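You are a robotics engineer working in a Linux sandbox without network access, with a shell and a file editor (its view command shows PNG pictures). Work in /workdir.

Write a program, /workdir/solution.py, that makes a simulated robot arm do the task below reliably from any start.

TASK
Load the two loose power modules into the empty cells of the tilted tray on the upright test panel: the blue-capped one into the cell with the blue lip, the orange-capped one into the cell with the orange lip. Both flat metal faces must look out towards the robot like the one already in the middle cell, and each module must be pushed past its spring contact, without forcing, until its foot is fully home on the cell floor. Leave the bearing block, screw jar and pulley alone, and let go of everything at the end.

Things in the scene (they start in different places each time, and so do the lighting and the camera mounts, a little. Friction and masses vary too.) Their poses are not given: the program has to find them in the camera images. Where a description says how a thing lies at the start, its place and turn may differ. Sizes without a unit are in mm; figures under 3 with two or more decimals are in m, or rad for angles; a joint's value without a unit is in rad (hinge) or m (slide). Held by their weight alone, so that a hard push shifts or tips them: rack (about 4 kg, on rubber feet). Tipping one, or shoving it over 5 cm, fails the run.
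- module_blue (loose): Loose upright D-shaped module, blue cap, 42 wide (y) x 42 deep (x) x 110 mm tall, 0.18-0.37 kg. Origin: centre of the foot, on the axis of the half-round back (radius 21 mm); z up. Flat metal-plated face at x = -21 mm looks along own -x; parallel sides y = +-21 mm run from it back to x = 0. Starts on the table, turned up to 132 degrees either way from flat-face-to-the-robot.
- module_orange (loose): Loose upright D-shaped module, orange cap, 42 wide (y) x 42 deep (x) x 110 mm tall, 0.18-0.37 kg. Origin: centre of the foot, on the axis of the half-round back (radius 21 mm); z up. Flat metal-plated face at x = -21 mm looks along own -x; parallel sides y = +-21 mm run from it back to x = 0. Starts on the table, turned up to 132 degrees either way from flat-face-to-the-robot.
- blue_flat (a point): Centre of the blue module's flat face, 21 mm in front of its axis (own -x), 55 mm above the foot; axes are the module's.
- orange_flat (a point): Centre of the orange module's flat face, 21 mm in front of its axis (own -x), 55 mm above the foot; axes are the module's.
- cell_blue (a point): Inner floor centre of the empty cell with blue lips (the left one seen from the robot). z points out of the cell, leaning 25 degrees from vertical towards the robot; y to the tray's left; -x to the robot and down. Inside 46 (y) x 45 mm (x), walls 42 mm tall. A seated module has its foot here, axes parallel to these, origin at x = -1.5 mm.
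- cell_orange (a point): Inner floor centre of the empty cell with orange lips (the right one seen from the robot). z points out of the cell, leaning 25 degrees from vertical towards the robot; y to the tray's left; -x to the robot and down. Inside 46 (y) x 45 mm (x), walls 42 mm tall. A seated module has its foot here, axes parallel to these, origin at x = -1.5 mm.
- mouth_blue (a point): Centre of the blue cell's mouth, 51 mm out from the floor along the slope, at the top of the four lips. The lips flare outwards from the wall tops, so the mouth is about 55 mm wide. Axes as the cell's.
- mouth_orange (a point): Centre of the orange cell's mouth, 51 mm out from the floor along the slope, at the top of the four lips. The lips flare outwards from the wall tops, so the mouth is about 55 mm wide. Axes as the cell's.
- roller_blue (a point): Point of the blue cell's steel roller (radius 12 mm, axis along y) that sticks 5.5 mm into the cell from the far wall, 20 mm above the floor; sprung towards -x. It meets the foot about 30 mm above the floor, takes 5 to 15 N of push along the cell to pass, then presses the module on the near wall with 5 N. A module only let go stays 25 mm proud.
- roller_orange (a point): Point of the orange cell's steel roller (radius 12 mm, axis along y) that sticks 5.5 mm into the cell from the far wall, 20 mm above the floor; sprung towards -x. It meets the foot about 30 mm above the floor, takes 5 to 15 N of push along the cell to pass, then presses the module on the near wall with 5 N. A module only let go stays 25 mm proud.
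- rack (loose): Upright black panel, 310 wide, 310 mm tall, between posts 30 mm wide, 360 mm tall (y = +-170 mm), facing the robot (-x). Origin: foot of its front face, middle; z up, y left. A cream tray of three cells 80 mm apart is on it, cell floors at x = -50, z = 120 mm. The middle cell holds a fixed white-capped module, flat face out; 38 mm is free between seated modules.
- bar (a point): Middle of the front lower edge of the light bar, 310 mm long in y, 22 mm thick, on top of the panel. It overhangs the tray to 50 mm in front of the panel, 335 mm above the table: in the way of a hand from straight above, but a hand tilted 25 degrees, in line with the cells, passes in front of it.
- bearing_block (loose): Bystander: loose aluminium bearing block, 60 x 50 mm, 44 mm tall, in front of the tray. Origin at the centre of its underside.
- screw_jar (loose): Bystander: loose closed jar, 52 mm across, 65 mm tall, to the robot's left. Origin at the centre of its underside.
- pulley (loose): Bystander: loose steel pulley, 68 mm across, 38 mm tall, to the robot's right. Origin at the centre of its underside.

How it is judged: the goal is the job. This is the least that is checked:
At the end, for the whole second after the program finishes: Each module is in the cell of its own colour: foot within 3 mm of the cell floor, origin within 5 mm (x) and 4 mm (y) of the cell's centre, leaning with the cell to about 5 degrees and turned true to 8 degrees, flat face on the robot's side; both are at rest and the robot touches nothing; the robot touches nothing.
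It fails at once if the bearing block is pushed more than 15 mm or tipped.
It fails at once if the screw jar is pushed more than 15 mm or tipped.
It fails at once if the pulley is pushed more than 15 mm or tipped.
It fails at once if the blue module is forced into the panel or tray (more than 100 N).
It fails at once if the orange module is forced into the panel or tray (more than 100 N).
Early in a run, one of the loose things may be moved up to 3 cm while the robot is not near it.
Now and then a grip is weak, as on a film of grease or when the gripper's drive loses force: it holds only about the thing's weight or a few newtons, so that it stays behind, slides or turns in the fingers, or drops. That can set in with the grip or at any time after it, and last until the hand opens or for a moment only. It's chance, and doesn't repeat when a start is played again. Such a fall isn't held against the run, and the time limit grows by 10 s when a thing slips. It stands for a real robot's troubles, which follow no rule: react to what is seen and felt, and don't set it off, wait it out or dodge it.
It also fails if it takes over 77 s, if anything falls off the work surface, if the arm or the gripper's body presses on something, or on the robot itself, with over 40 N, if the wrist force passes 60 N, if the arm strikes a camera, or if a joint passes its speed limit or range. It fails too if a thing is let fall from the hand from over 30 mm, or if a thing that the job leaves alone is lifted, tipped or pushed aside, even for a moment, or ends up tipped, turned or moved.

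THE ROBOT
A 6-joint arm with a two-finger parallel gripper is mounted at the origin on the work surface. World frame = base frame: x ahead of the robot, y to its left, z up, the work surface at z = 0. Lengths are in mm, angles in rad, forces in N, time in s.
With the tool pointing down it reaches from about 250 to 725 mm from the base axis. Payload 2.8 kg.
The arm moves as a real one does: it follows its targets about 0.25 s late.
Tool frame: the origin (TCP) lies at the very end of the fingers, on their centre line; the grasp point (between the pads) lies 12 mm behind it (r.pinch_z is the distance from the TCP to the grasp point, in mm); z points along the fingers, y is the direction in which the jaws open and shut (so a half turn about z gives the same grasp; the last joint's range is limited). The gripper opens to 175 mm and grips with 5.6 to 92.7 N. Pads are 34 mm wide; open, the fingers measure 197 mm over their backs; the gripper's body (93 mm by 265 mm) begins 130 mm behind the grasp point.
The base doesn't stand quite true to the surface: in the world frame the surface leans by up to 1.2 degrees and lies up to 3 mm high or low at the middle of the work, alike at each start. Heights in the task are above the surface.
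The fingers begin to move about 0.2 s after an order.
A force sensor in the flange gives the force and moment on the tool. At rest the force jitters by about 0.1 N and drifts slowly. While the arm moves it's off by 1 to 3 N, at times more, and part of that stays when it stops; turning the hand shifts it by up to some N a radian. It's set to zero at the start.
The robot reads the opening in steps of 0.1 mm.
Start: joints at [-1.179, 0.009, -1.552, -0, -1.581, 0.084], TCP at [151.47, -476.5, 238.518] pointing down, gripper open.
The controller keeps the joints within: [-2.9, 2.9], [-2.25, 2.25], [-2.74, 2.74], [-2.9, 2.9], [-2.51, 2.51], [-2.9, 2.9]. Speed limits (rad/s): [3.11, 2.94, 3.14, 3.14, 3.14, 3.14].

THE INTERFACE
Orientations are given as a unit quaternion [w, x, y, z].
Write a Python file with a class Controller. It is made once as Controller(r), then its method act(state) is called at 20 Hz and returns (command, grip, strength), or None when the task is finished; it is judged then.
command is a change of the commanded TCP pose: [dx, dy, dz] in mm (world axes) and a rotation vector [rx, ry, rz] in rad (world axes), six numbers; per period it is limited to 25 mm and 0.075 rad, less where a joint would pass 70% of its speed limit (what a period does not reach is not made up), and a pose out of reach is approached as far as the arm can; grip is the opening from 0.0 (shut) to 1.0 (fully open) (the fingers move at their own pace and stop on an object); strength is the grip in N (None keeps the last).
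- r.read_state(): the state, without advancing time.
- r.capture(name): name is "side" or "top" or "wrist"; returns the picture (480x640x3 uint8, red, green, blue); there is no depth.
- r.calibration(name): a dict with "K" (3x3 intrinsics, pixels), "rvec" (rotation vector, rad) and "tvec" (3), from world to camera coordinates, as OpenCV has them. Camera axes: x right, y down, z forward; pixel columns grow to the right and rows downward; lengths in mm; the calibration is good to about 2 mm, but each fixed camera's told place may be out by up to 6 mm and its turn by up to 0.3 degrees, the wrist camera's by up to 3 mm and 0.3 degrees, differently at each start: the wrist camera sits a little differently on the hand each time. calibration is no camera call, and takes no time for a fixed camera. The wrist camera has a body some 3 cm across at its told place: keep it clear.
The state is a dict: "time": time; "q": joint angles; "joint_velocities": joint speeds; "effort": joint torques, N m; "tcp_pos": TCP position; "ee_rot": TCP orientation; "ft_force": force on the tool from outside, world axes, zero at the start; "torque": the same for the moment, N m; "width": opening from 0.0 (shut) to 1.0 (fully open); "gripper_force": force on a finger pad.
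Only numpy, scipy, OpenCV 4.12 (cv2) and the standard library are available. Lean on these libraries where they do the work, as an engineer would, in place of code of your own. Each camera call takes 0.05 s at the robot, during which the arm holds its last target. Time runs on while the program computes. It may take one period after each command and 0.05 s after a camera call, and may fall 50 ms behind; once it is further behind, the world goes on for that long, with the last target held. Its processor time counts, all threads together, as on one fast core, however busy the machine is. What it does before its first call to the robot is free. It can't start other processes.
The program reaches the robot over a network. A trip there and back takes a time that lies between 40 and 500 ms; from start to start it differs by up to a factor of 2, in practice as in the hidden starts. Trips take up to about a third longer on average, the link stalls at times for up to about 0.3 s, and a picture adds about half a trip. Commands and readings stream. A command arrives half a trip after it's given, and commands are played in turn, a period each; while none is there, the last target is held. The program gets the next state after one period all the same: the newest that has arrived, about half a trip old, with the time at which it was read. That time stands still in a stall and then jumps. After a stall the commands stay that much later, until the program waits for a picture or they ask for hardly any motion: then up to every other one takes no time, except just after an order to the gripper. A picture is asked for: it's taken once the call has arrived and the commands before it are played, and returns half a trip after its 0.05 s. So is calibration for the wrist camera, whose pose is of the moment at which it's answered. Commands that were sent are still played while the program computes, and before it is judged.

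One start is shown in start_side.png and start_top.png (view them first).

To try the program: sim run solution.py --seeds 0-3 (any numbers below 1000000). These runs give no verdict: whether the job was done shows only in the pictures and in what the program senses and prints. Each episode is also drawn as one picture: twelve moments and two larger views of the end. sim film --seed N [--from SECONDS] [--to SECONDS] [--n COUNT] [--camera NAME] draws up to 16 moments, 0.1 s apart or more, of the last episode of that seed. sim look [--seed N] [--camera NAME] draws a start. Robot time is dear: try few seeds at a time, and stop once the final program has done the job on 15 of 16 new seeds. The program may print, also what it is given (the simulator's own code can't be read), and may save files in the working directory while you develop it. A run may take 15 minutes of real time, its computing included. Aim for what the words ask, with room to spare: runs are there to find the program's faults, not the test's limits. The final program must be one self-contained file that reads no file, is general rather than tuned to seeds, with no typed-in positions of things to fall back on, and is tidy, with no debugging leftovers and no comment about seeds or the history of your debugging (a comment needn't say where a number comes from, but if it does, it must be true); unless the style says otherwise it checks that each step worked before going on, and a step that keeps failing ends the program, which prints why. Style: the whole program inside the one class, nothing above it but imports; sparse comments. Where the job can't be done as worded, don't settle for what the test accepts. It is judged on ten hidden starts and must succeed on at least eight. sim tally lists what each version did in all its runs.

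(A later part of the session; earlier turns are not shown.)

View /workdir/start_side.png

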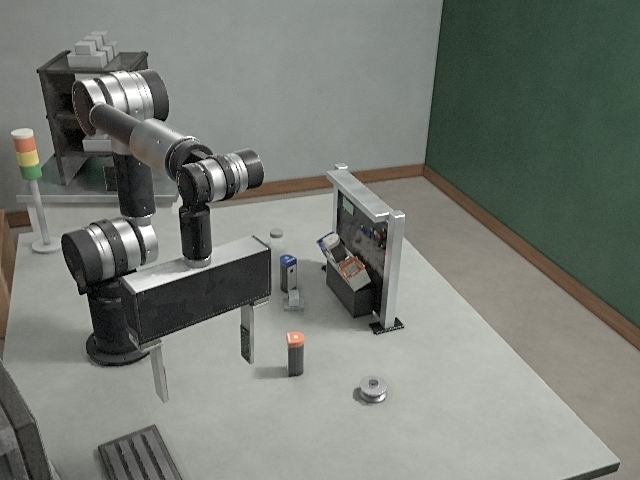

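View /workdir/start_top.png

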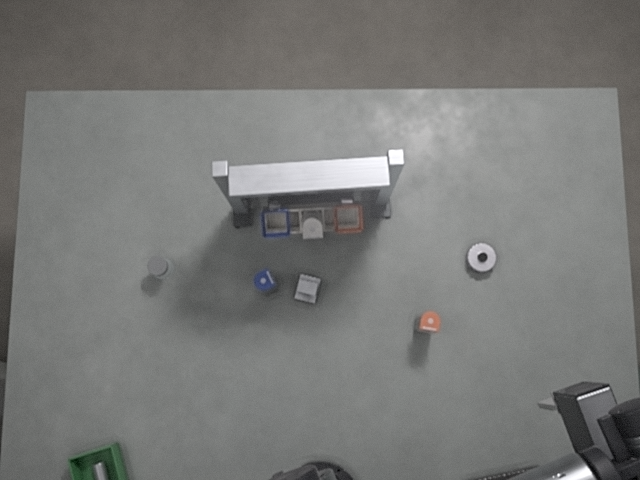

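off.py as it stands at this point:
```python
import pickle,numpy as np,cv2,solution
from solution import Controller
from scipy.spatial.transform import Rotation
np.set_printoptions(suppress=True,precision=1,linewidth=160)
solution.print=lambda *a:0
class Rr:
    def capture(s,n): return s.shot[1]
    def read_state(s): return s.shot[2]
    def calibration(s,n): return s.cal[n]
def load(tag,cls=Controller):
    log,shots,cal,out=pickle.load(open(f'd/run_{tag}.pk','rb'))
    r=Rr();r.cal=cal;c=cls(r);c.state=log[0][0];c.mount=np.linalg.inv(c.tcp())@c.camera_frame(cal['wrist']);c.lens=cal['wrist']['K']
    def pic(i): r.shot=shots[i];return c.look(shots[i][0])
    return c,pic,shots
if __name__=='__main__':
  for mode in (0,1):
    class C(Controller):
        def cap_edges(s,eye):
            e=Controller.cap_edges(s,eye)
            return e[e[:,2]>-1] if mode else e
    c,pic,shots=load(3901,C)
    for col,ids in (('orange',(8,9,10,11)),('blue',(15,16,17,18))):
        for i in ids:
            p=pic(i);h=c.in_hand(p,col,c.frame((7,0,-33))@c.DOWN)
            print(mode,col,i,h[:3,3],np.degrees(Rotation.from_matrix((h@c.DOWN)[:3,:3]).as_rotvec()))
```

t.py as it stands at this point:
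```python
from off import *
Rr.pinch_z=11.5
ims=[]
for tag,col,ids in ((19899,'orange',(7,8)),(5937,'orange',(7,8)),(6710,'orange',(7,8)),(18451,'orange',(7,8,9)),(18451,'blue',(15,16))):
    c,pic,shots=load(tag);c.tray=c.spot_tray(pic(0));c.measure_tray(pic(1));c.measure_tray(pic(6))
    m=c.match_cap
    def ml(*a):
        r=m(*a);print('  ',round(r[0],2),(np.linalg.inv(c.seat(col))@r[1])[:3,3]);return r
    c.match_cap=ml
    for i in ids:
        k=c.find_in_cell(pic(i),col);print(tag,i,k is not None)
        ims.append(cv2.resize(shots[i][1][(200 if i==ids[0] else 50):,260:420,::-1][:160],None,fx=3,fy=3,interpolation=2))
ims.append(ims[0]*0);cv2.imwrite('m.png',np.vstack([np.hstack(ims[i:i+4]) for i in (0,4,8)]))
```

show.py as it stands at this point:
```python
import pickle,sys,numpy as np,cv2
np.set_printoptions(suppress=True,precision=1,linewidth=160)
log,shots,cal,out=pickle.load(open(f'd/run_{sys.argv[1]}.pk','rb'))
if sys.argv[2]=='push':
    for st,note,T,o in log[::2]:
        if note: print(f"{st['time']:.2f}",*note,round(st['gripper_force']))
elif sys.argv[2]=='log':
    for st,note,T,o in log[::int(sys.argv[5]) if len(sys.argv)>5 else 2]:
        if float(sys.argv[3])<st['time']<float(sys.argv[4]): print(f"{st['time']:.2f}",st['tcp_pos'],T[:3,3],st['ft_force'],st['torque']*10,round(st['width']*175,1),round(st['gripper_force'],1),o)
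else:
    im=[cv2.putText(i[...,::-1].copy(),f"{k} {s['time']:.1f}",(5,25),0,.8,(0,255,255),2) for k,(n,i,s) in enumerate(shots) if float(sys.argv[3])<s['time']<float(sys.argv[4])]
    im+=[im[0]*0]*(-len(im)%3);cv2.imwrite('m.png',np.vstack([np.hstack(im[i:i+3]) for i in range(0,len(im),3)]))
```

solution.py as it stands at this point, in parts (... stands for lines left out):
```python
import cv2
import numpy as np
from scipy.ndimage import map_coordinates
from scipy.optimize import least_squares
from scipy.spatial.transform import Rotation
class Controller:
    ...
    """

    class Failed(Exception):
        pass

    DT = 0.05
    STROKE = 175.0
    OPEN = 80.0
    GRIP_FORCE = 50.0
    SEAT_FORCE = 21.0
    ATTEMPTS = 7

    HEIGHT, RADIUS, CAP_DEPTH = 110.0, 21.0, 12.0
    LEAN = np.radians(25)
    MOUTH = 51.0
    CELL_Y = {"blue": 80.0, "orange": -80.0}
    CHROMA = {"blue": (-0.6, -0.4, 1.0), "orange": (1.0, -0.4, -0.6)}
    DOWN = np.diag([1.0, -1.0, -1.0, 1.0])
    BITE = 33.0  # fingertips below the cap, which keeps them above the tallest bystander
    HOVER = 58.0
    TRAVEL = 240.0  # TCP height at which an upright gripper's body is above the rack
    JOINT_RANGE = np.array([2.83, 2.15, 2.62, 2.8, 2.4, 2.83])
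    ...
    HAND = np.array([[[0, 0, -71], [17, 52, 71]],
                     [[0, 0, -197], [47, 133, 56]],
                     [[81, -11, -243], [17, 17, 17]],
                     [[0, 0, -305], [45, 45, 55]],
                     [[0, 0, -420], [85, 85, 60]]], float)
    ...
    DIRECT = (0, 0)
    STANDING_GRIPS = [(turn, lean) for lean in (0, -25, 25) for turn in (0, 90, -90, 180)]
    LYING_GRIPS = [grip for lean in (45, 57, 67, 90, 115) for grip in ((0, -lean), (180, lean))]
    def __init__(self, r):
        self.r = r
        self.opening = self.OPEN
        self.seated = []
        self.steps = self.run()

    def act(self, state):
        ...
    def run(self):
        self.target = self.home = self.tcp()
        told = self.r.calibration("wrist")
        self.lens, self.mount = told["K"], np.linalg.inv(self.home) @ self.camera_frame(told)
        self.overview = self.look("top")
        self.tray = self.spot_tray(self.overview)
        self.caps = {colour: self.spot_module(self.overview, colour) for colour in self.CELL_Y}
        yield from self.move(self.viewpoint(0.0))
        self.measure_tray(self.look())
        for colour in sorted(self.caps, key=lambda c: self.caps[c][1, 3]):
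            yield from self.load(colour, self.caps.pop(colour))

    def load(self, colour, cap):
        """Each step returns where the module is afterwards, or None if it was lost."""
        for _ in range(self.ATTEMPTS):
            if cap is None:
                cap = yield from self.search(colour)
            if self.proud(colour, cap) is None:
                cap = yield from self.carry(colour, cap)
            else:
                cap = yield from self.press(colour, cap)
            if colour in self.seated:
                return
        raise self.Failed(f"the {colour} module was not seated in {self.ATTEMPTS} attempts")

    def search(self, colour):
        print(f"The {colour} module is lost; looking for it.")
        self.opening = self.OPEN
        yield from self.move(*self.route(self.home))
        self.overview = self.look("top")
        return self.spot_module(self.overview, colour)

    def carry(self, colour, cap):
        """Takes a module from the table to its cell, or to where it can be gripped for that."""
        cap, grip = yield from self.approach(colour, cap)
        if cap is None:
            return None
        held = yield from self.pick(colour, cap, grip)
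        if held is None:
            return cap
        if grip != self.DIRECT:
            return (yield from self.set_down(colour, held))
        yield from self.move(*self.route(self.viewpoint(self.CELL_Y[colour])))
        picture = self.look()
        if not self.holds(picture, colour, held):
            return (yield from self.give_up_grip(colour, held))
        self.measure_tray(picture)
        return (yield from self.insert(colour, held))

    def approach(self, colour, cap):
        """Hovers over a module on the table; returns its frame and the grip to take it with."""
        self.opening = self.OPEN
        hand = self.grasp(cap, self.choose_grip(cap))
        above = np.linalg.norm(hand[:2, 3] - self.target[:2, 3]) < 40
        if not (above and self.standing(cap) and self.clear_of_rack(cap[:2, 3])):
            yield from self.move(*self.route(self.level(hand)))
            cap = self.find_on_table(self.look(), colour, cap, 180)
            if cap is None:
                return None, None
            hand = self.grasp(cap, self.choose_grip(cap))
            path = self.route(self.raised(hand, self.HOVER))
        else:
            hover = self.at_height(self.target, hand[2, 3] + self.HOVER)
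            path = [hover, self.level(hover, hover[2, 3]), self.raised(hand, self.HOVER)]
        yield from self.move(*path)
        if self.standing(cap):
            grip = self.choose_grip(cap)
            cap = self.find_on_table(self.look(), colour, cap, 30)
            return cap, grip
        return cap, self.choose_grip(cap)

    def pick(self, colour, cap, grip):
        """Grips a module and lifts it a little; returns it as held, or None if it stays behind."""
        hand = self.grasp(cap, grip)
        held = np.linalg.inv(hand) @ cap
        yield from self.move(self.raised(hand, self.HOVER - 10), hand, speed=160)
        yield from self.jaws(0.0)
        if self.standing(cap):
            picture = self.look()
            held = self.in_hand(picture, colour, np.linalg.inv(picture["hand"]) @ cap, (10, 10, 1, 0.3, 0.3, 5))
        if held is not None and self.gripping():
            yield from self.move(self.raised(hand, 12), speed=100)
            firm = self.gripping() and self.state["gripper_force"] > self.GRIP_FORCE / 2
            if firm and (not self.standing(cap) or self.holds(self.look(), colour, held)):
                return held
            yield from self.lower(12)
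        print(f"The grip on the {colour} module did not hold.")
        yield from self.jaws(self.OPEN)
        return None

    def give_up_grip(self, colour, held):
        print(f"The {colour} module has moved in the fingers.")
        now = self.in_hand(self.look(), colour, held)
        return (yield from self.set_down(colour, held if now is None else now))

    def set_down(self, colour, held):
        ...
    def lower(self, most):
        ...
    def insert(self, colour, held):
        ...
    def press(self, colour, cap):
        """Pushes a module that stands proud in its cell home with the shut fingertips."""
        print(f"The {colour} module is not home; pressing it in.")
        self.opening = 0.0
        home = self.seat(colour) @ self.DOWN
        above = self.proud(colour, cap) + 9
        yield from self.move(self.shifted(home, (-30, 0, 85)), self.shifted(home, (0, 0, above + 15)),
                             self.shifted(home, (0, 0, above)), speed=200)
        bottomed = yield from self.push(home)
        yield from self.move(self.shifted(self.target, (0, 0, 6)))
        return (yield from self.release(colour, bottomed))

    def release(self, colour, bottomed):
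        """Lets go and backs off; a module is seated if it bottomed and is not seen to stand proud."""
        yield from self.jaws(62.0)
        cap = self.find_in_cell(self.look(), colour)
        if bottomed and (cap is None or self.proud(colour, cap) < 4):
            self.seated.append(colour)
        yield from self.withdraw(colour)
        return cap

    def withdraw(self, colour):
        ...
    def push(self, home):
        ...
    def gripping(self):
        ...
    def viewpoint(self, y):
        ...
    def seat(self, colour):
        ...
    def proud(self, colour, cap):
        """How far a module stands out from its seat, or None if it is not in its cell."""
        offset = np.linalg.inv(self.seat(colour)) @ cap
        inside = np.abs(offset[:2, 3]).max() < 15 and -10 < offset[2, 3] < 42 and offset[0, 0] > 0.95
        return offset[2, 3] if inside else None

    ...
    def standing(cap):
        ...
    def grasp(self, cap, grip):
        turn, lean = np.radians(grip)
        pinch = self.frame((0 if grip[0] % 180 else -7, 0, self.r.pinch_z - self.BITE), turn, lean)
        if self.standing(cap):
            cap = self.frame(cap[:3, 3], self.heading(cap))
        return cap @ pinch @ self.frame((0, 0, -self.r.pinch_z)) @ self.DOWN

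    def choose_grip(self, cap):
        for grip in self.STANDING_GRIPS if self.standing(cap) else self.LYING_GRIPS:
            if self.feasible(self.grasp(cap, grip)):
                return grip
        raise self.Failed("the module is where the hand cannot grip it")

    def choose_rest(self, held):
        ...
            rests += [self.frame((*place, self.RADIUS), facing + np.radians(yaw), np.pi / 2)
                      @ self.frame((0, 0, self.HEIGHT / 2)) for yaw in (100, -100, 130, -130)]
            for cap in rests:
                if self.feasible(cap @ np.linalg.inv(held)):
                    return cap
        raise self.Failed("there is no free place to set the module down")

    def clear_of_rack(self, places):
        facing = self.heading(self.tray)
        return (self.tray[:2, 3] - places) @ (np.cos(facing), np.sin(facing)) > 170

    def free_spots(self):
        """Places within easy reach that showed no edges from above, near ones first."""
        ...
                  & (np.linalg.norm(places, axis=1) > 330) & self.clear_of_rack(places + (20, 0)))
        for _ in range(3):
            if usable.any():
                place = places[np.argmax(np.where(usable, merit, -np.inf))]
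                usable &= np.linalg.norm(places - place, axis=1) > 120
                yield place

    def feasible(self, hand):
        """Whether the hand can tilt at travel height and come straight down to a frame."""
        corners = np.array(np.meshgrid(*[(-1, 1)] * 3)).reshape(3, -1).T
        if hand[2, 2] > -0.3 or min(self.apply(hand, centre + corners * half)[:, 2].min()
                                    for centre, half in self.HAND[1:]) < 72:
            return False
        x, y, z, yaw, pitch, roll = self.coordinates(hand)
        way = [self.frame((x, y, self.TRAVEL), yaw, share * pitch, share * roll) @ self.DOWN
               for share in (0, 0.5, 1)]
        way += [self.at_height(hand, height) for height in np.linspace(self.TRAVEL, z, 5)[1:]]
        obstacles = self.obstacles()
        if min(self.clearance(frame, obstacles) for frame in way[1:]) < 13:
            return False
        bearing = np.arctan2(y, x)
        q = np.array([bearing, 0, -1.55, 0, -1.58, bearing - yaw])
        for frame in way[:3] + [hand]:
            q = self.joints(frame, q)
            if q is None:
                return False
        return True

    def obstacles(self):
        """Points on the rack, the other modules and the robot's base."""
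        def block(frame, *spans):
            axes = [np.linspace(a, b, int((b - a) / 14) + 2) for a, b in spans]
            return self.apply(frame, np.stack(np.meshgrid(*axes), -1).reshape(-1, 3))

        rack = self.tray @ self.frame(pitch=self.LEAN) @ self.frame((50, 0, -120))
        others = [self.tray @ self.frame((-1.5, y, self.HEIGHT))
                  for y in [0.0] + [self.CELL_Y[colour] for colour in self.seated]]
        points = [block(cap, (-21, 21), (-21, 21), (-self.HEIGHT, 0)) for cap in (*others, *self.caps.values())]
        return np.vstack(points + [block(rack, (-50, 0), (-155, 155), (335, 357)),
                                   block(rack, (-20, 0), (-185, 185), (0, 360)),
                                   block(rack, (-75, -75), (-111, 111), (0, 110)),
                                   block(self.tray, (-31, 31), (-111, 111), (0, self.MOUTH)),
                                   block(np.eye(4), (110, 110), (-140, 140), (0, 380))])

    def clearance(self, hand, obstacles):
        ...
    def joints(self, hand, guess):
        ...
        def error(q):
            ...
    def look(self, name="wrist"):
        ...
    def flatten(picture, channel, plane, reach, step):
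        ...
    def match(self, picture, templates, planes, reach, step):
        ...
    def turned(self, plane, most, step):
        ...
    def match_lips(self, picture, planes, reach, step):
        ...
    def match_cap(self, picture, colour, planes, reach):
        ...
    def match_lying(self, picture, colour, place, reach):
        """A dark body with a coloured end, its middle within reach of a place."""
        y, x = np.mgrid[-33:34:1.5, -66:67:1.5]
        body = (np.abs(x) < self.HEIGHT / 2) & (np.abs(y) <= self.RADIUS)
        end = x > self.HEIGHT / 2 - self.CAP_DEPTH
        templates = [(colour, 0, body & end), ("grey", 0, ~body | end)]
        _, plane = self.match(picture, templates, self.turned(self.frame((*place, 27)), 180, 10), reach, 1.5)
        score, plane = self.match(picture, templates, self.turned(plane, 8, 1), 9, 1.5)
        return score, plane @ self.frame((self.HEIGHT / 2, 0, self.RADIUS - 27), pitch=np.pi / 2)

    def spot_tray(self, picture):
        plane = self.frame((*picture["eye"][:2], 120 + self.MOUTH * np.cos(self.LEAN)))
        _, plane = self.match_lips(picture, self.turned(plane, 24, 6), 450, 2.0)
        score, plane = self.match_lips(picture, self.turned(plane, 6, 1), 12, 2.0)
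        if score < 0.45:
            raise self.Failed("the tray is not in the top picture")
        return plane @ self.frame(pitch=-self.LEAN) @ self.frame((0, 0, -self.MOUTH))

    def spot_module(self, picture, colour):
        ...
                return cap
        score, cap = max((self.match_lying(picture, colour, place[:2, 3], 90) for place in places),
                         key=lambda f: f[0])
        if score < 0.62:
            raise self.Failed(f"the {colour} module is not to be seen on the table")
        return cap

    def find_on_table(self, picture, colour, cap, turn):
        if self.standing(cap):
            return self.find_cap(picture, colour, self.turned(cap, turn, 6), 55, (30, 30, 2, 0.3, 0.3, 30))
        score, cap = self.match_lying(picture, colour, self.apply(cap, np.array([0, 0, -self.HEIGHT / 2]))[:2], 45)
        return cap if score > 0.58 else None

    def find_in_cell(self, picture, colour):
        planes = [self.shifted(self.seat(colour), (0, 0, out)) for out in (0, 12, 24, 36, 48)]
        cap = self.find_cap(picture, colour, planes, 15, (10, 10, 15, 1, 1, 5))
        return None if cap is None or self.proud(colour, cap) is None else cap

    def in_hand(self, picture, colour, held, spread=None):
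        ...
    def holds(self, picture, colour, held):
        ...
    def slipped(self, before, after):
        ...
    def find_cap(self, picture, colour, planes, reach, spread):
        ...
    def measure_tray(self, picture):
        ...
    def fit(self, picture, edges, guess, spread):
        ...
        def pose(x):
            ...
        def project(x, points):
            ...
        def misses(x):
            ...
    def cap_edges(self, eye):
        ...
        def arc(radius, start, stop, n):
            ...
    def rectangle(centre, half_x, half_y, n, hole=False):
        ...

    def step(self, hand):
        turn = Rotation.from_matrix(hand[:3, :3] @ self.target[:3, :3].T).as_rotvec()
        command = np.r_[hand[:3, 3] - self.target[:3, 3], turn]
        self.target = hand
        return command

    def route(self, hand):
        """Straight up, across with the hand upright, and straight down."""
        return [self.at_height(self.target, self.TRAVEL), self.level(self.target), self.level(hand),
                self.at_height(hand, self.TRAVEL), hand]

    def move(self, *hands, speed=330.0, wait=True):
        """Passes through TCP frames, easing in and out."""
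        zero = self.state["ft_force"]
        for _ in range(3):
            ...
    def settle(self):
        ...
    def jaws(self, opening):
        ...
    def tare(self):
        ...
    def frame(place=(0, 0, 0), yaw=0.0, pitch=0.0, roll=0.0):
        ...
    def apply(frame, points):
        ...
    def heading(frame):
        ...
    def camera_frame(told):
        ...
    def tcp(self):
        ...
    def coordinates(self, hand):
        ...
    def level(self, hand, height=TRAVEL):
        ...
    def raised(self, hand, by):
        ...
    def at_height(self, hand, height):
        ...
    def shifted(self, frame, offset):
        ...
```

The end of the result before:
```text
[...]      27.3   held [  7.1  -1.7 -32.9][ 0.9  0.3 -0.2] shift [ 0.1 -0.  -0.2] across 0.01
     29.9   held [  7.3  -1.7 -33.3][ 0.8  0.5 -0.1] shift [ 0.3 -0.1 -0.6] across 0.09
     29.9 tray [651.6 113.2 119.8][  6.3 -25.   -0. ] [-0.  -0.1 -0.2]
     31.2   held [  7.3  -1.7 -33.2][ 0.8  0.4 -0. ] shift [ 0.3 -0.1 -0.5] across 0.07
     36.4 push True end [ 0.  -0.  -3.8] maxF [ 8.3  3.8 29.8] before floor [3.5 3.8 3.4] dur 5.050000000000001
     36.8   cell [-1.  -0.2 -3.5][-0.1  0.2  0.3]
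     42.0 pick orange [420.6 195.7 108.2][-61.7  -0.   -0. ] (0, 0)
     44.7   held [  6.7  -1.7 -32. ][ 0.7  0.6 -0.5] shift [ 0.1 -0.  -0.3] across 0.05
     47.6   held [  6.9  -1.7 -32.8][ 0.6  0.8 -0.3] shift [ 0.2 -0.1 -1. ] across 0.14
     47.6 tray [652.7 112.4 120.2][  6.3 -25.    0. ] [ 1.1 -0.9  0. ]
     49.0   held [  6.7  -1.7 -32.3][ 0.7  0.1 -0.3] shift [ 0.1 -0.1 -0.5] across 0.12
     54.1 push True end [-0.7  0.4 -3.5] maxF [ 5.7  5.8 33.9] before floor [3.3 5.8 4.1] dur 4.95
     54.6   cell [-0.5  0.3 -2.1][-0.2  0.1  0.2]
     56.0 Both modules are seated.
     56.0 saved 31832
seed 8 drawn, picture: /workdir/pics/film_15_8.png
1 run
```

```bash
cd /workdir; python3 - <<'E'
import pickle,cv2,numpy as np
a=pickle.load(open('d/run_5937.pk','rb'))[1];b=pickle.load(open('d/run_18388.pk','rb'))[1]
im=[x for x in a if 15<x[2]['time']<40 or 61<x[2]['time']<65 or 75<x[2]['time']<79]+b[-2:]
im=[cv2.putText(i[...,::-1].copy(),f"{s['time']:.1f}",(5,25),0,.8,(0,255,255),2) for n,i,s in im];im+=[im[0]*0]*(-len(im)%3)
cv2.imwrite('m.png',np.vstack([np.hstack(im[i:i+3]) for i in range(0,len(im),3)]))
E
sim film --seed 3 --from 19 --to 35 --n 16; python3 show.py 5937 log 22 35 8;python3 show.py 5937 log 61 64.5 3
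```

View /workdir/m.png

```text
picture: /workdir/pics/part_0_3.png
22.20 [ 411.6 -149.3   17.8] [ 411.4 -149.2   24.6] [-0.2 -2.   1.4] [-3.   6.6 -0.4] 42.1 48.8 0.0
22.59 [ 410.5 -148.6   24.8] [ 411.4 -149.2   29.4] [ 0.2 -2.6 -2.1] [-3.6 10.6 -0.1] 42.1 48.8 0.0
23.00 [ 410.8 -149.2   29.9] [ 411.4 -149.2   78.9] [ 0.5 -2.5 -4.4] [-3.5 11.4 -0.1] 42.1 48.8 0.0
23.39 [ 412.6 -150.4  100.2] [ 411.4 -149.2  210.8] [ 1.3 -2.2 -2.8] [-3.6 11.1 -0. ] 42.1 48.8 0.0
23.79 [ 412.5 -152.6  220.5] [ 411.4 -149.2  240. ] [-0.4 -1.7 -1.1] [-3.4 10.  -0.2] 42.1 48.9 0.0
24.20 [ 411.6 -150.4  241.1] [ 414.2 -165.   240. ] [ 1.5 -1.4 -3. ] [-0.4  1.8 -0. ] 42.1 48.8 0.0
24.60 [ 415.8 -167.8  242.7] [ 418.4 -188.8  240. ] [ 0.5 -1.5 -1.4] [-0.5  0.5  0.1] 42.1 48.8 0.0
25.00 [ 419.4 -191.4  243.1] [ 422.5 -212.6  240. ] [ 0.4  0.7 -2.2] [-0.6  0.3  0.1] 42.1 48.8 0.0
25.40 [ 422.7 -214.8  243.2] [ 426.7 -236.4  240. ] [ 0.6  0.7 -2.3] [-0.5 -0.1 -0.1] 42.1 48.8 0.0
25.80 [ 426.4 -238.4  243.3] [ 430.9 -260.2  240. ] [ 0.1  0.9 -1.6] [-0.3 -0.4  0. ] 42.1 48.8 0.0
26.20 [ 430.6 -262.3  243.4] [ 434.8 -282.6  240. ] [-0.7  1.3 -3.6] [-0.1 -0.3 -0.1] 42.1 48.8 0.0
26.60 [ 435.  -280.6  240.7] [ 434.8 -282.6  240. ] [-0.6 -0.6 -2.3] [-0.5  1.8 -0.1] 42.1 48.9 0.0
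26.99 [ 434.  -279.7  241.4] [ 434.8 -282.6  240. ] [-0.6 -0.5 -3.4] [-0.8 11.1 -0.1] 42.1 48.9 0.0
27.39 [ 433.9 -276.6  239.1] [ 434.8 -282.6  240. ] [-1.7  1.1 -3. ] [-1.1 19.4 -0.1] 42.1 48.9 0.0
27.80 [ 434.5 -281.7  225.4] [ 434.8 -282.6  136.8] [-1.7 -0.6 -1.7] [-0.8 23.2 -0.4] 42.1 48.9 0.0
28.20 [ 435.2 -282.9  136.9] [ 434.8 -282.6  117. ] [-1.1 -0.8 -6.4] [-0.7 27.9 -0.1] 42.1 48.9 0.0
28.60 [ 435.1 -283.   119.7] [ 434.8 -282.6  117. ] [-1.   0.  -3.8] [-0.6 25.6 -0.1] 42.1 48.9 0.0
29.00 [ 434.9 -282.7  117.6] [ 434.8 -282.6  115.1] [-1.   0.2 -3.6] [-0.5 25.6 -0.3] 42.1 48.9 0.0
29.40 [ 434.8 -282.5  114.3] [ 434.8 -282.6  109.9] [-1.3  0.4 -2.7] [-0.6 25.5 -0.3] 42.1 48.9 0.0
29.80 [ 434.7 -282.   108.8] [ 434.8 -282.6  104.7] [-1.4  0.3 -3.4] [-0.6 25.5 -0.3] 42.1 48.9 0.0
30.20 [ 434.8 -282.4  103.9] [ 434.8 -282.6   99.5] [-1.5 -0.3 -3.2] [-0.5 25.5 -0.2] 42.1 48.9 0.0
30.59 [ 434.8 -282.7   99. ] [ 434.8 -282.6   94.3] [-1.4 -0.5 -3.4] [-0.5 25.4 -0.2] 42.1 48.9 0.0
31.00 [ 434.8 -282.7   93.8] [ 434.8 -282.6   89.1] [-1.   0.3 -3.2] [-0.5 25.3 -0.2] 42.1 48.9 0.0
31.40 [ 434.8 -282.7   89. ] [ 434.8 -282.6   83.9] [-1.3  0.4 -3.3] [-0.6 25.5 -0.2] 42.1 48.9 0.0
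31.80 [ 434.8 -282.7   83.8] [ 434.8 -282.6   78.7] [-1.4 -0.1 -3.5] [-0.6 25.5 -0.1] 42.1 48.9 0.0
32.20 [ 436.  -283.4   81.1] [ 434.8 -282.6   81.3] [-2.6  2.9 12.9] [  8.1 -14.8   6.5] 42.1 48.7 80.0
32.60 [ 435.3 -284.3   82. ] [ 434.8 -282.6   81.3] [-1.3 -0.6 -0.8] [-0.3 18.5 -0.5] 77.4 0.0 80.0
33.00 [ 433.6 -284.    88.1] [ 434.8 -282.6  135. ] [-1.7 -0.3 -3.2] [-0.2 20.3  0.1] 80.0 0.0 80.0
33.40 [ 432.3 -278.8  125.6] [ 434.8 -282.6  135. ] [-1.1 -0.9 -0.7] [-0.7 17.  -0.2] 80.0 0.0 80.0
33.79 [ 431.1 -277.6  130.3] [ 434.8 -282.6  135. ] [-1.8  1.  -1.2] [-0.2 12.9  0.4] 80.0 0.0 80.0
34.20 [ 433.5 -280.7  134.8] [ 434.1 -282.6  135. ] [-1.3 -0.7 -0.3] [-0.2  6.6 -0.1] 80.0 0.0 80.0
34.60 [ 429.1 -282.8  134. ] [ 424.3 -282.9  135. ] [-1.   0.5 -0.8] [ 0.1  0.8 -0.1] 80.0 0.0 80.0
61.08 [395.  182.3  99.8] [394.8 182.9  73.9] [1.  0.3 0.4] [-0.  -0.1  0. ] 80.0 0.0 80.0
61.23 [394.4 182.3  84.2] [394.8 182.9  73.9] [-0.  -0.5 -0.9] [ 0.  -0.  -0.1] 80.0 0.0 80.0
61.38 [394.7 182.6  77.6] [394.8 182.9  73.9] [ 0.1  0.1 -0.2] [ 0.1 -0.1 -0.1] 80.0 0.0 80.0
61.52 [395.  182.8  75.7] [394.8 182.9  73.9] [ 0.4 -0.6  0.3] [-0.  -0.1 -0.1] 80.0 0.0 80.0
61.67 [395.  182.8  74.9] [394.8 182.9  73.9] [0.3 0.1 0.1] [-0.1  0.  -0.1] 80.0 0.0 0.0
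61.82 [394.9 182.8  74.5] [394.8 182.9  73.9] [0.5 0.  0. ] [ 0.  -0.1  0.1] 80.0 0.0 0.0
61.98 [394.9 182.8  74.4] [394.8 182.9  73.9] [0.4 0.1 0.1] [ 0.  -0.1 -0.1] 50.5 0.0 0.0
62.12 [395.  182.9  74.3] [394.8 182.9  73.9] [-0.1 -0.3  0.9] [ 0.   0.2 -0.1] 41.8 49.9 0.0
62.39 [395.  182.9  74.3] [394.8 182.9  78.7] [-0.  -0.6  0.3] [-0.6  2.2  0. ] 41.9 14.2 0.0
62.55 [395.  182.9  74.3] [394.8 182.9  85.1] [-0.1 -0.6  0.2] [-0.4  2.1  0. ] 41.9 14.1 0.0
62.70 [393.3 181.9  75.6] [394.8 182.9  85.9] [ 0.3 -0.1 -2.4] [ 0.  -0.4  0. ] 41.9 14.1 0.0
62.84 [394.  182.3  81.3] [394.8 182.9  85.9] [-0.1 -0.6 -0.9] [-0.2  1.6 -0.1] 41.9 14.1 0.0
63.00 [394.6 182.7  84.7] [394.8 182.9  85.9] [-0.9 -0.1 -1.2] [-0.3  1.6 -0.1] 41.9 14.1 0.0
63.15 [394.7 182.7  85.6] [394.8 182.9  85.9] [-0.9  0.2 -1.6] [-0.2  1.8 -0.2] 41.9 14.1 0.0
63.30 [394.7 182.7  85.9] [394.8 182.9  84.6] [-0.5 -0.4 -1.7] [-0.3  1.5  0.1] 41.9 14.1 0.0
63.45 [394.8 182.7  86.1] [394.8 182.9  82.7] [-0.4 -0.2 -1.3] [-0.2  1.5  0. ] 41.9 14.1 0.0
63.60 [394.8 182.7  86.1] [394.8 182.9  80.7] [-0.4  0.  -1.4] [-0.3  1.4  0.1] 41.9 14.1 0.0
63.75 [395.6 183.2  85.9] [394.8 182.9  78.8] [-0.7 -0.8  0.8] [-0.8  3.5  0.1] 41.9 14.1 0.0
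63.90 [395.6 183.2  83.5] [394.8 182.9  76.8] [-0.3 -0.7  1.1] [-0.3  2.1 -0.1] 41.9 14.1 0.0
64.05 [395.5 183.1  80.5] [394.8 182.9  74.9] [ 0.7 -0.9  0.7] [ 0.1 -1.6  0. ] 41.9 14.1 0.0
64.19 [395.3 183.   78.2] [394.8 182.9  74.2] [ 1.9 -0.2  1. ] [ 0.5 -2.8  0.1] 41.9 14.1 80.0
64.34 [395.  182.8  76.1] [394.8 182.9  74.2] [ 1.8 -0.5  0.9] [ 0.4 -2.6 -0. ] 41.9 14.1 80.0
```

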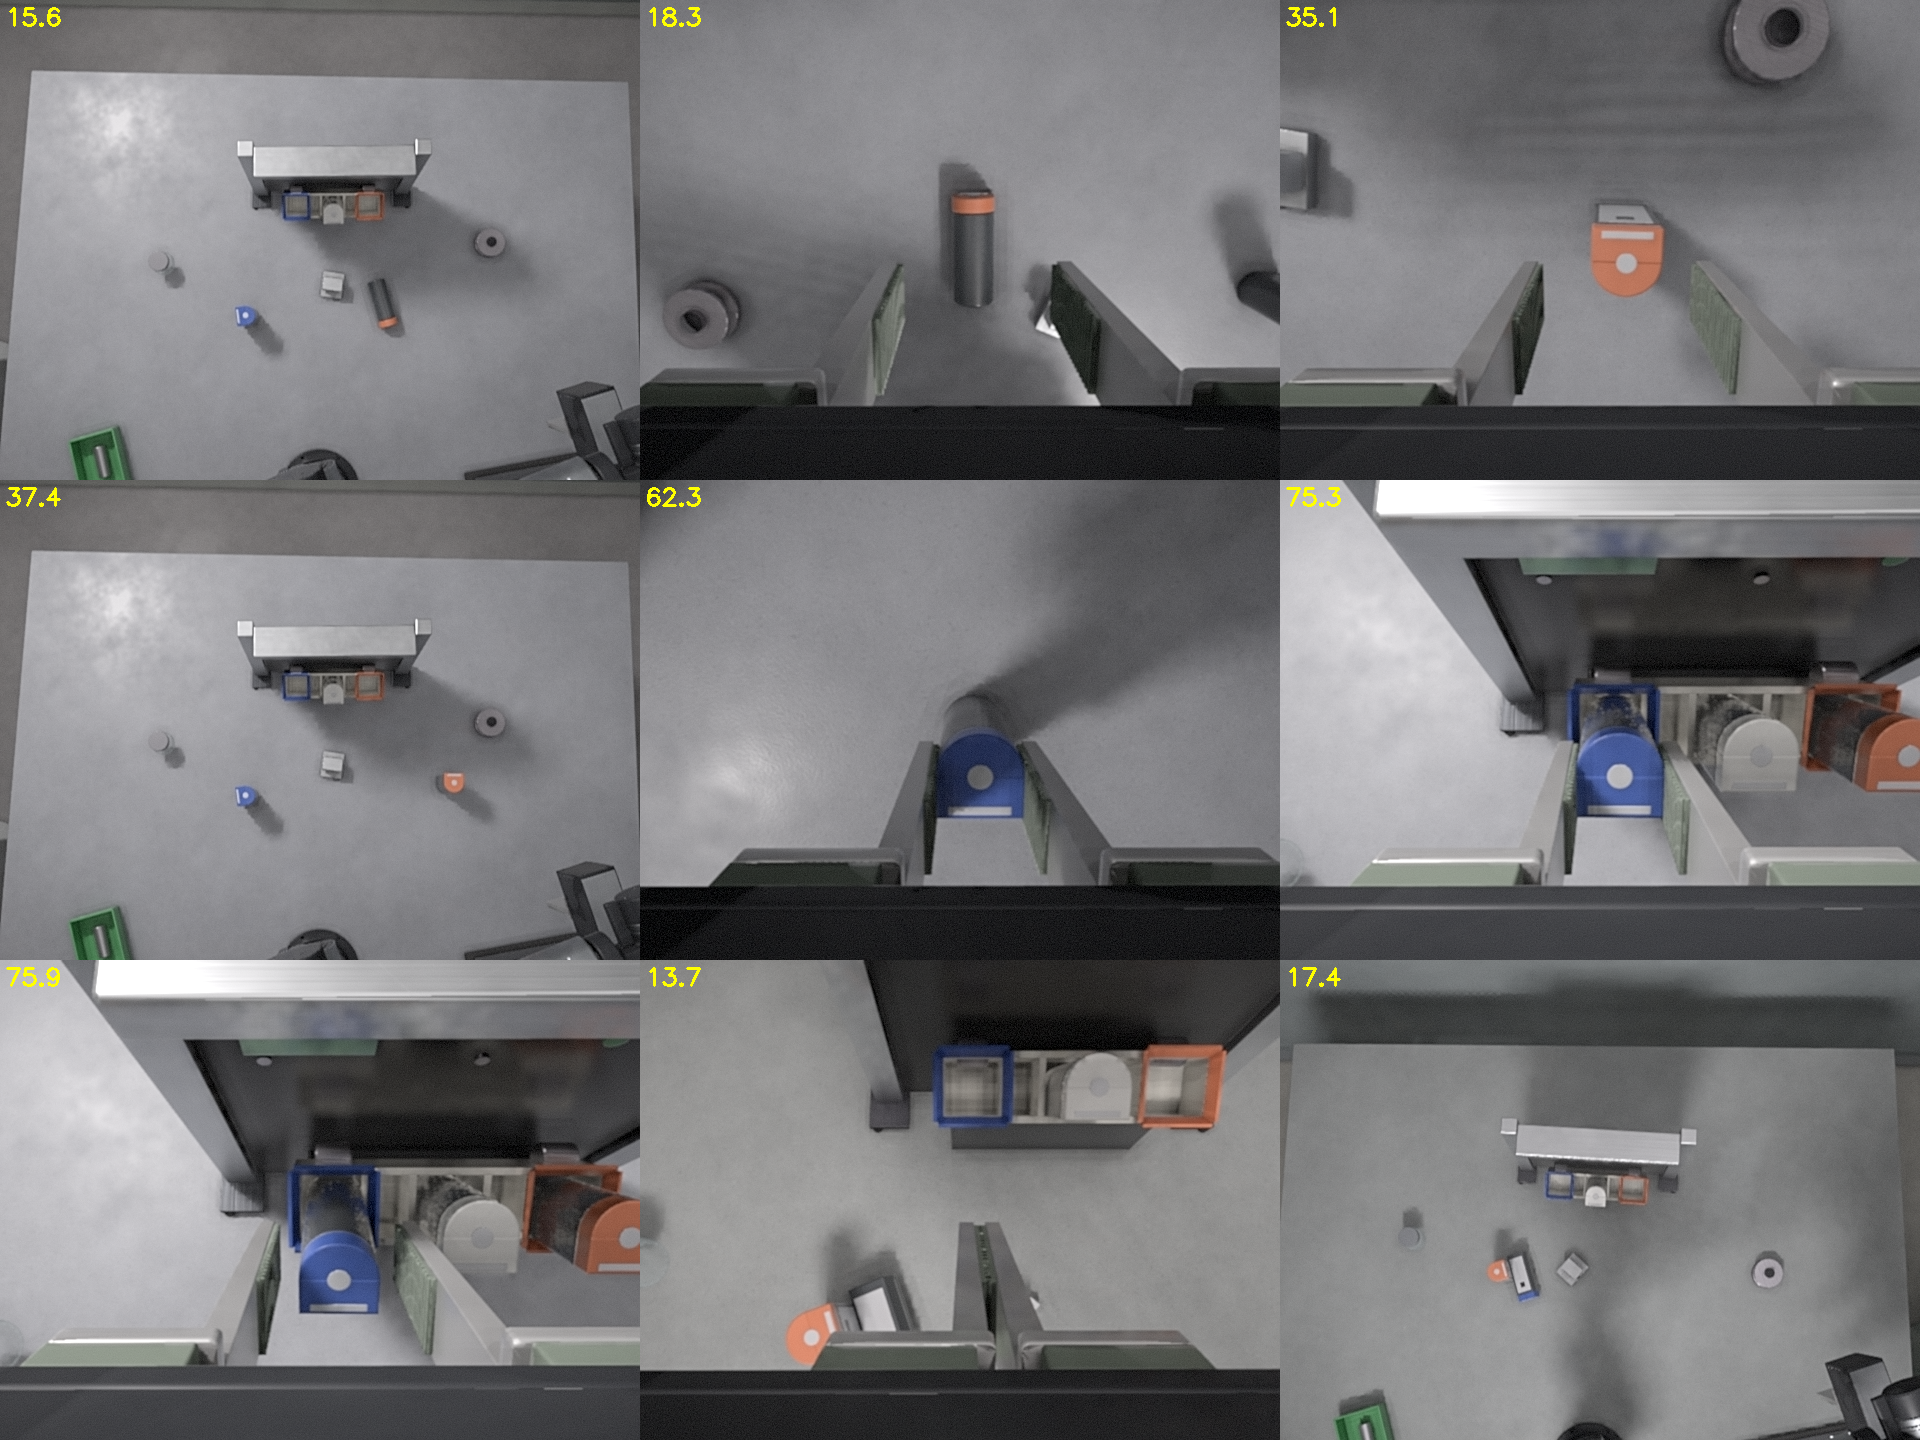

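```bash
cd /workdir; cp d/run_5937.pk d/run_a.pk; cp d/run_18388.pk d/run_b.pk; python3 - <<'E'
s=open('solution.py').read()
a=s.index("        for colour in sorted(self.caps");b=s.index("    def carry(")
s=s[:a]+'''        for _ in range(self.ATTEMPTS):
            # Each step returns where the module is afterwards, or None if it was lost.
            colour = self.choose_module()
            cap = self.caps.pop(colour)
            if self.proud(colour, cap) is None:
                cap = yield from self.carry(colour, cap)
            else:
                cap = yield from self.press(colour, cap)
            if colour not in self.seated:
                self.caps = {colour: cap, **self.caps}
                if cap is None:
                    yield from self.search(colour)
            if not self.caps:
                return
        raise self.Failed(f"{' and '.join(self.caps)} not seated after {self.ATTEMPTS} attempts")

    def search(self, colour):
        print(f"The {colour} module is lost; looking for it.")
        self.opening = self.OPEN
        yield from self.move(*self.route(self.home))
        self.overview = self.look("top")
        self.caps = {colour: self.spot_module(self.overview, colour) for colour in self.caps}

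'''+s[b:]
s=s.replace('''        self.caps = {colour: self.spot_module(self.overview, colour) for colour in self.CELL_Y}
''','''        caps = {colour: self.spot_module(self.overview, colour) for colour in self.CELL_Y}
        self.caps = dict(sorted(caps.items(), key=lambda item: item[1][1, 3]))
''').replace("ATTEMPTS = 7","ATTEMPTS = 10")
a=s.index("        self.opening = self.OPEN\n        hand = self.grasp");b=s.index("    def pick(")
s=s[:a]+'''        self.opening = self.OPEN if self.standing(cap) else self.AJAR
        if not (self.standing(cap) and self.hovering(cap)):
            yield from self.move(*self.route(self.level(self.grasp(cap, self.choose_grip(cap)))))
            cap = self.find_on_table(self.look(), colour, cap)
        for _ in range(3):
            if cap is None:
                break
            grip = self.choose_grip(cap)
            hover = self.raised(self.grasp(cap, grip), self.HOVER)
            low = self.standing(cap) and self.hovering(cap) and grip[1] == 0
            yield from self.move(*self.route(hover, hover[2, 3] if low else self.TRAVEL))
            if not self.standing(cap):
                return cap, grip
            before, cap = cap, self.find_on_table(self.look(), colour, cap)
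            if cap is not None and before[:3, 0] @ cap[:3, 0] > 0.97 and self.feasible(self.grasp(cap, grip), 8):
                return cap, grip
        return None, None

'''+s[b:]
s=s.replace("    OPEN = 80.0\n","    OPEN, AJAR = 80.0, 63.0\n").replace("self.jaws(62.0)","self.jaws(self.AJAR)")
s=s.replace("self.proud(colour, cap) + 9","self.proud(colour, cap) + 11")
s=s.replace("np.abs(offset[:2, 3]).max() < 15 and","np.abs(offset[:2, 3]).max() < 26 and")
s=s.replace('''        if self.standing(cap):
            cap = self.frame(cap[:3, 3], self.heading(cap))
''','''        if self.standing(cap):
            cap = self.frame(cap[:3, 3], self.heading(cap))
        else:
            cap = self.frame(cap[:3, 3], np.arctan2(cap[1, 2], cap[0, 2]), np.pi / 2)
''')
a=s.index("    def choose_grip(");b=s.index("    def clear_of_rack(")
s=s[:a]+'''    def choose_module(self):
        """The first module that can be got at; the other may be in the way of a fallen one."""
        for colour, cap in self.caps.items():
            if self.proud(colour, cap) is not None or any(self.grips(cap)):
                return colour
        return next(iter(self.caps))

    def grips(self, cap):
        return (grip for grip in (self.STANDING_GRIPS if self.standing(cap) else self.LYING_GRIPS)
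                if self.feasible(self.grasp(cap, grip), besides=cap))

    def choose_grip(self, cap):
        for grip in self.grips(cap):
            return grip
        raise self.Failed("the module is where the hand cannot grip it")

    def choose_rest(self, held):
        """A frame on a free spot in which the hand can leave the module."""
        facing = self.heading(self.tray)
        for place in self.free_spots():
            for yaw in np.radians((0, 45, -45, 80, -80, 110, -110, 135, -135)):
                cap = self.frame((*place, self.HEIGHT), facing + yaw)
                if self.feasible(cap @ np.linalg.inv(held)) and self.feasible(self.grasp(cap, self.DIRECT)):
                    return cap
            for yaw in np.radians((100, -100, 130, -130)):
                for roll in (0, np.pi):
                    cap = (self.frame((*place, self.RADIUS), facing + yaw, np.pi / 2)
                           @ self.frame((0, 0, self.HEIGHT / 2), roll))
                    if self.feasible(cap @ np.linalg.inv(held)):
                        return cap
        raise self.Failed("there is no free place to set the module down")

    def hovering(self, cap):
        """Whether the hand is over a module, far enough from the rack to turn there."""
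        return np.linalg.norm(cap[:2, 3] - self.target[:2, 3]) < 40 and self.clear_of_rack(cap[:2, 3])

'''+s[b:]
s=s.replace("def feasible(self, hand):","def feasible(self, hand, margin=13, besides=None):").replace("obstacles = self.obstacles()","obstacles = self.obstacles(besides)").replace("way[1:]) < 13:","way[1:]) < margin:").replace("def obstacles(self):","def obstacles(self, besides):")
s=s.replace('''        points = [block(cap, (-21, 21), (-21, 21), (-self.HEIGHT, 0)) for cap in (*others, *self.caps.values())]''','''        others += [cap for cap in self.caps.values() if cap is not besides]
        points = [block(cap, (-21, 21), (-21, 21), (-self.HEIGHT, 0)) for cap in others]''')
a=s.index('        """A dark body with');b=s.index("    def spot_tray(")
s=s[:a]+'''        """A dark body with a coloured end, plate down or up, its middle within reach of a place."""
        y, x = np.mgrid[-33:34:1.5, -66:67:1.5]
        body = (np.abs(x) < self.HEIGHT / 2) & (np.abs(y) <= self.RADIUS)
        end = body & (x > self.HEIGHT / 2 - self.CAP_DEPTH)
        plate = (np.abs(x + 6) < 43) & (np.abs(y) < 15)
        found = []
        for dark, height, roll in ((body & ~end, 27, np.pi), (body & ~end & ~plate, 38, 0)):
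            templates = [(colour, 0, end), ("grey", 0, ~dark)]
            _, plane = self.match(picture, templates, self.turned(self.frame((*place, height)), 180, 10), reach, 1.5)
            score, plane = self.match(picture, templates, self.turned(plane, 8, 1), 9, 1.5)
            found.append((score, plane @ self.frame((self.HEIGHT / 2, 0, self.RADIUS - height), pitch=np.pi / 2)
                          @ self.frame(yaw=roll)))
        return max(found, key=lambda f: f[0])

'''+s[b:]
s=s.replace("def find_on_table(self, picture, colour, cap, turn):","def find_on_table(self, picture, colour, cap):").replace("self.turned(cap, turn, 6), 55","self.turned(cap, 180, 6), 55")
s=s.replace("planes, 15, (10, 10, 15, 1, 1, 5))","planes, 30, (10, 10, 15, 4, 6, 5))")
s=s.replace('''    def route(self, hand):
        """Straight up, across with the hand upright, and straight down."""
        return [self.at_height(self.target, self.TRAVEL), self.level(self.target), self.level(hand),
                self.at_height(hand, self.TRAVEL), hand]''','''    def route(self, hand, height=TRAVEL):
        """Straight up, across with the hand upright, and straight down."""
        return [self.at_height(self.target, height), self.level(self.target, height),
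                self.level(hand, height), self.at_height(hand, height), hand]''')
s=s.replace('''        print(f"The {colour} module has moved in the fingers.")''','''        print(f"The {colour} module has slipped or does not enter its cell.")''')
open('solution.py','w').write(s)
E
cat > t.py <<'E'
from off import *
import time
Rr.pinch_z=11.5
def d(T): return None if T is None else (T[:3,3],np.degrees(Rotation.from_matrix(T[:3,:3]).as_rotvec()))
for tag,col in (('a','orange'),('b','blue')):
    c,pic,shots=load(tag);c.tray=c.spot_tray(pic(0));c.measure_tray(pic(1))
    m=c.match_lying
    def ml(*a):
        r=m(*a);print('  lying',round(r[0],2),r[1][:3,3],r[1][:2,2]*100,r[1][2,0]);return r
    c.match_lying=ml
    i=[k for k,x in enumerate(shots) if x[0]=='top'][1];t=time.time();c.overview=pic(i);c.caps={k:c.spot_module(c.overview,k) for k in c.CELL_Y};print(time.time()-t)
    k=c.caps[col];c.target=k;print(c.choose_module(),list(c.grips(k)));c.caps={};g=c.choose_grip(k);print(g,d(c.choose_rest(np.linalg.inv(c.grasp(k,g))@k)))
    if tag=='a':
        c.find_on_table(pic(i+1),col,k)
        for j in (-3,-2): k=c.find_in_cell(pic(j),'blue');print(d(None if k is None else np.linalg.inv(c.seat('blue'))@k))
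E
python3 t.py
```

```text
  lying 0.8 [ 382.6 -159.    21. ] [-96.1 -27.6] 0.9999999999999999
  lying 0.38 [ 56.5 502.   21. ] [-24.2  97. ] 1.0
  lying 0.57 [ 680.3 -130.7   21. ] [-5.2 99.9] 0.9999999999999999
1.0097951889038086
blue [(0, -67), (180, 67), (0, -90), (180, 90)]
(0, -67) (array([ 411.3, -287.7,  110. ]), array([ 0. ,  0. , 81.8]))
  lying 0.72 [ 386.3 -155.9   21. ] [-96.6 -25.9] 1.0000000000000002
(array([-0.2,  0.2, 34.2]), array([-1.3, -0.6, -0.4]))
(array([-18.3,  -0.2,  17.3]), array([-1.4, -9.7, -0. ]))
  lying 0.66 [370.1 141.6  21. ] [-95.6 -29.2] -0.9999999999999998
  lying 0.53 [652.3  97.8  21. ] [-13.9 -99. ] 1.0
  lying 0.41 [ 65.  490.4  21. ] [ 43.8 -89.9] 1.0
1.1350882053375244
blue [(180, 67), (180, 90)]
(180, 67) (array([283.8, 217.9, 110. ]), array([  0.,   0., -48.]))
```

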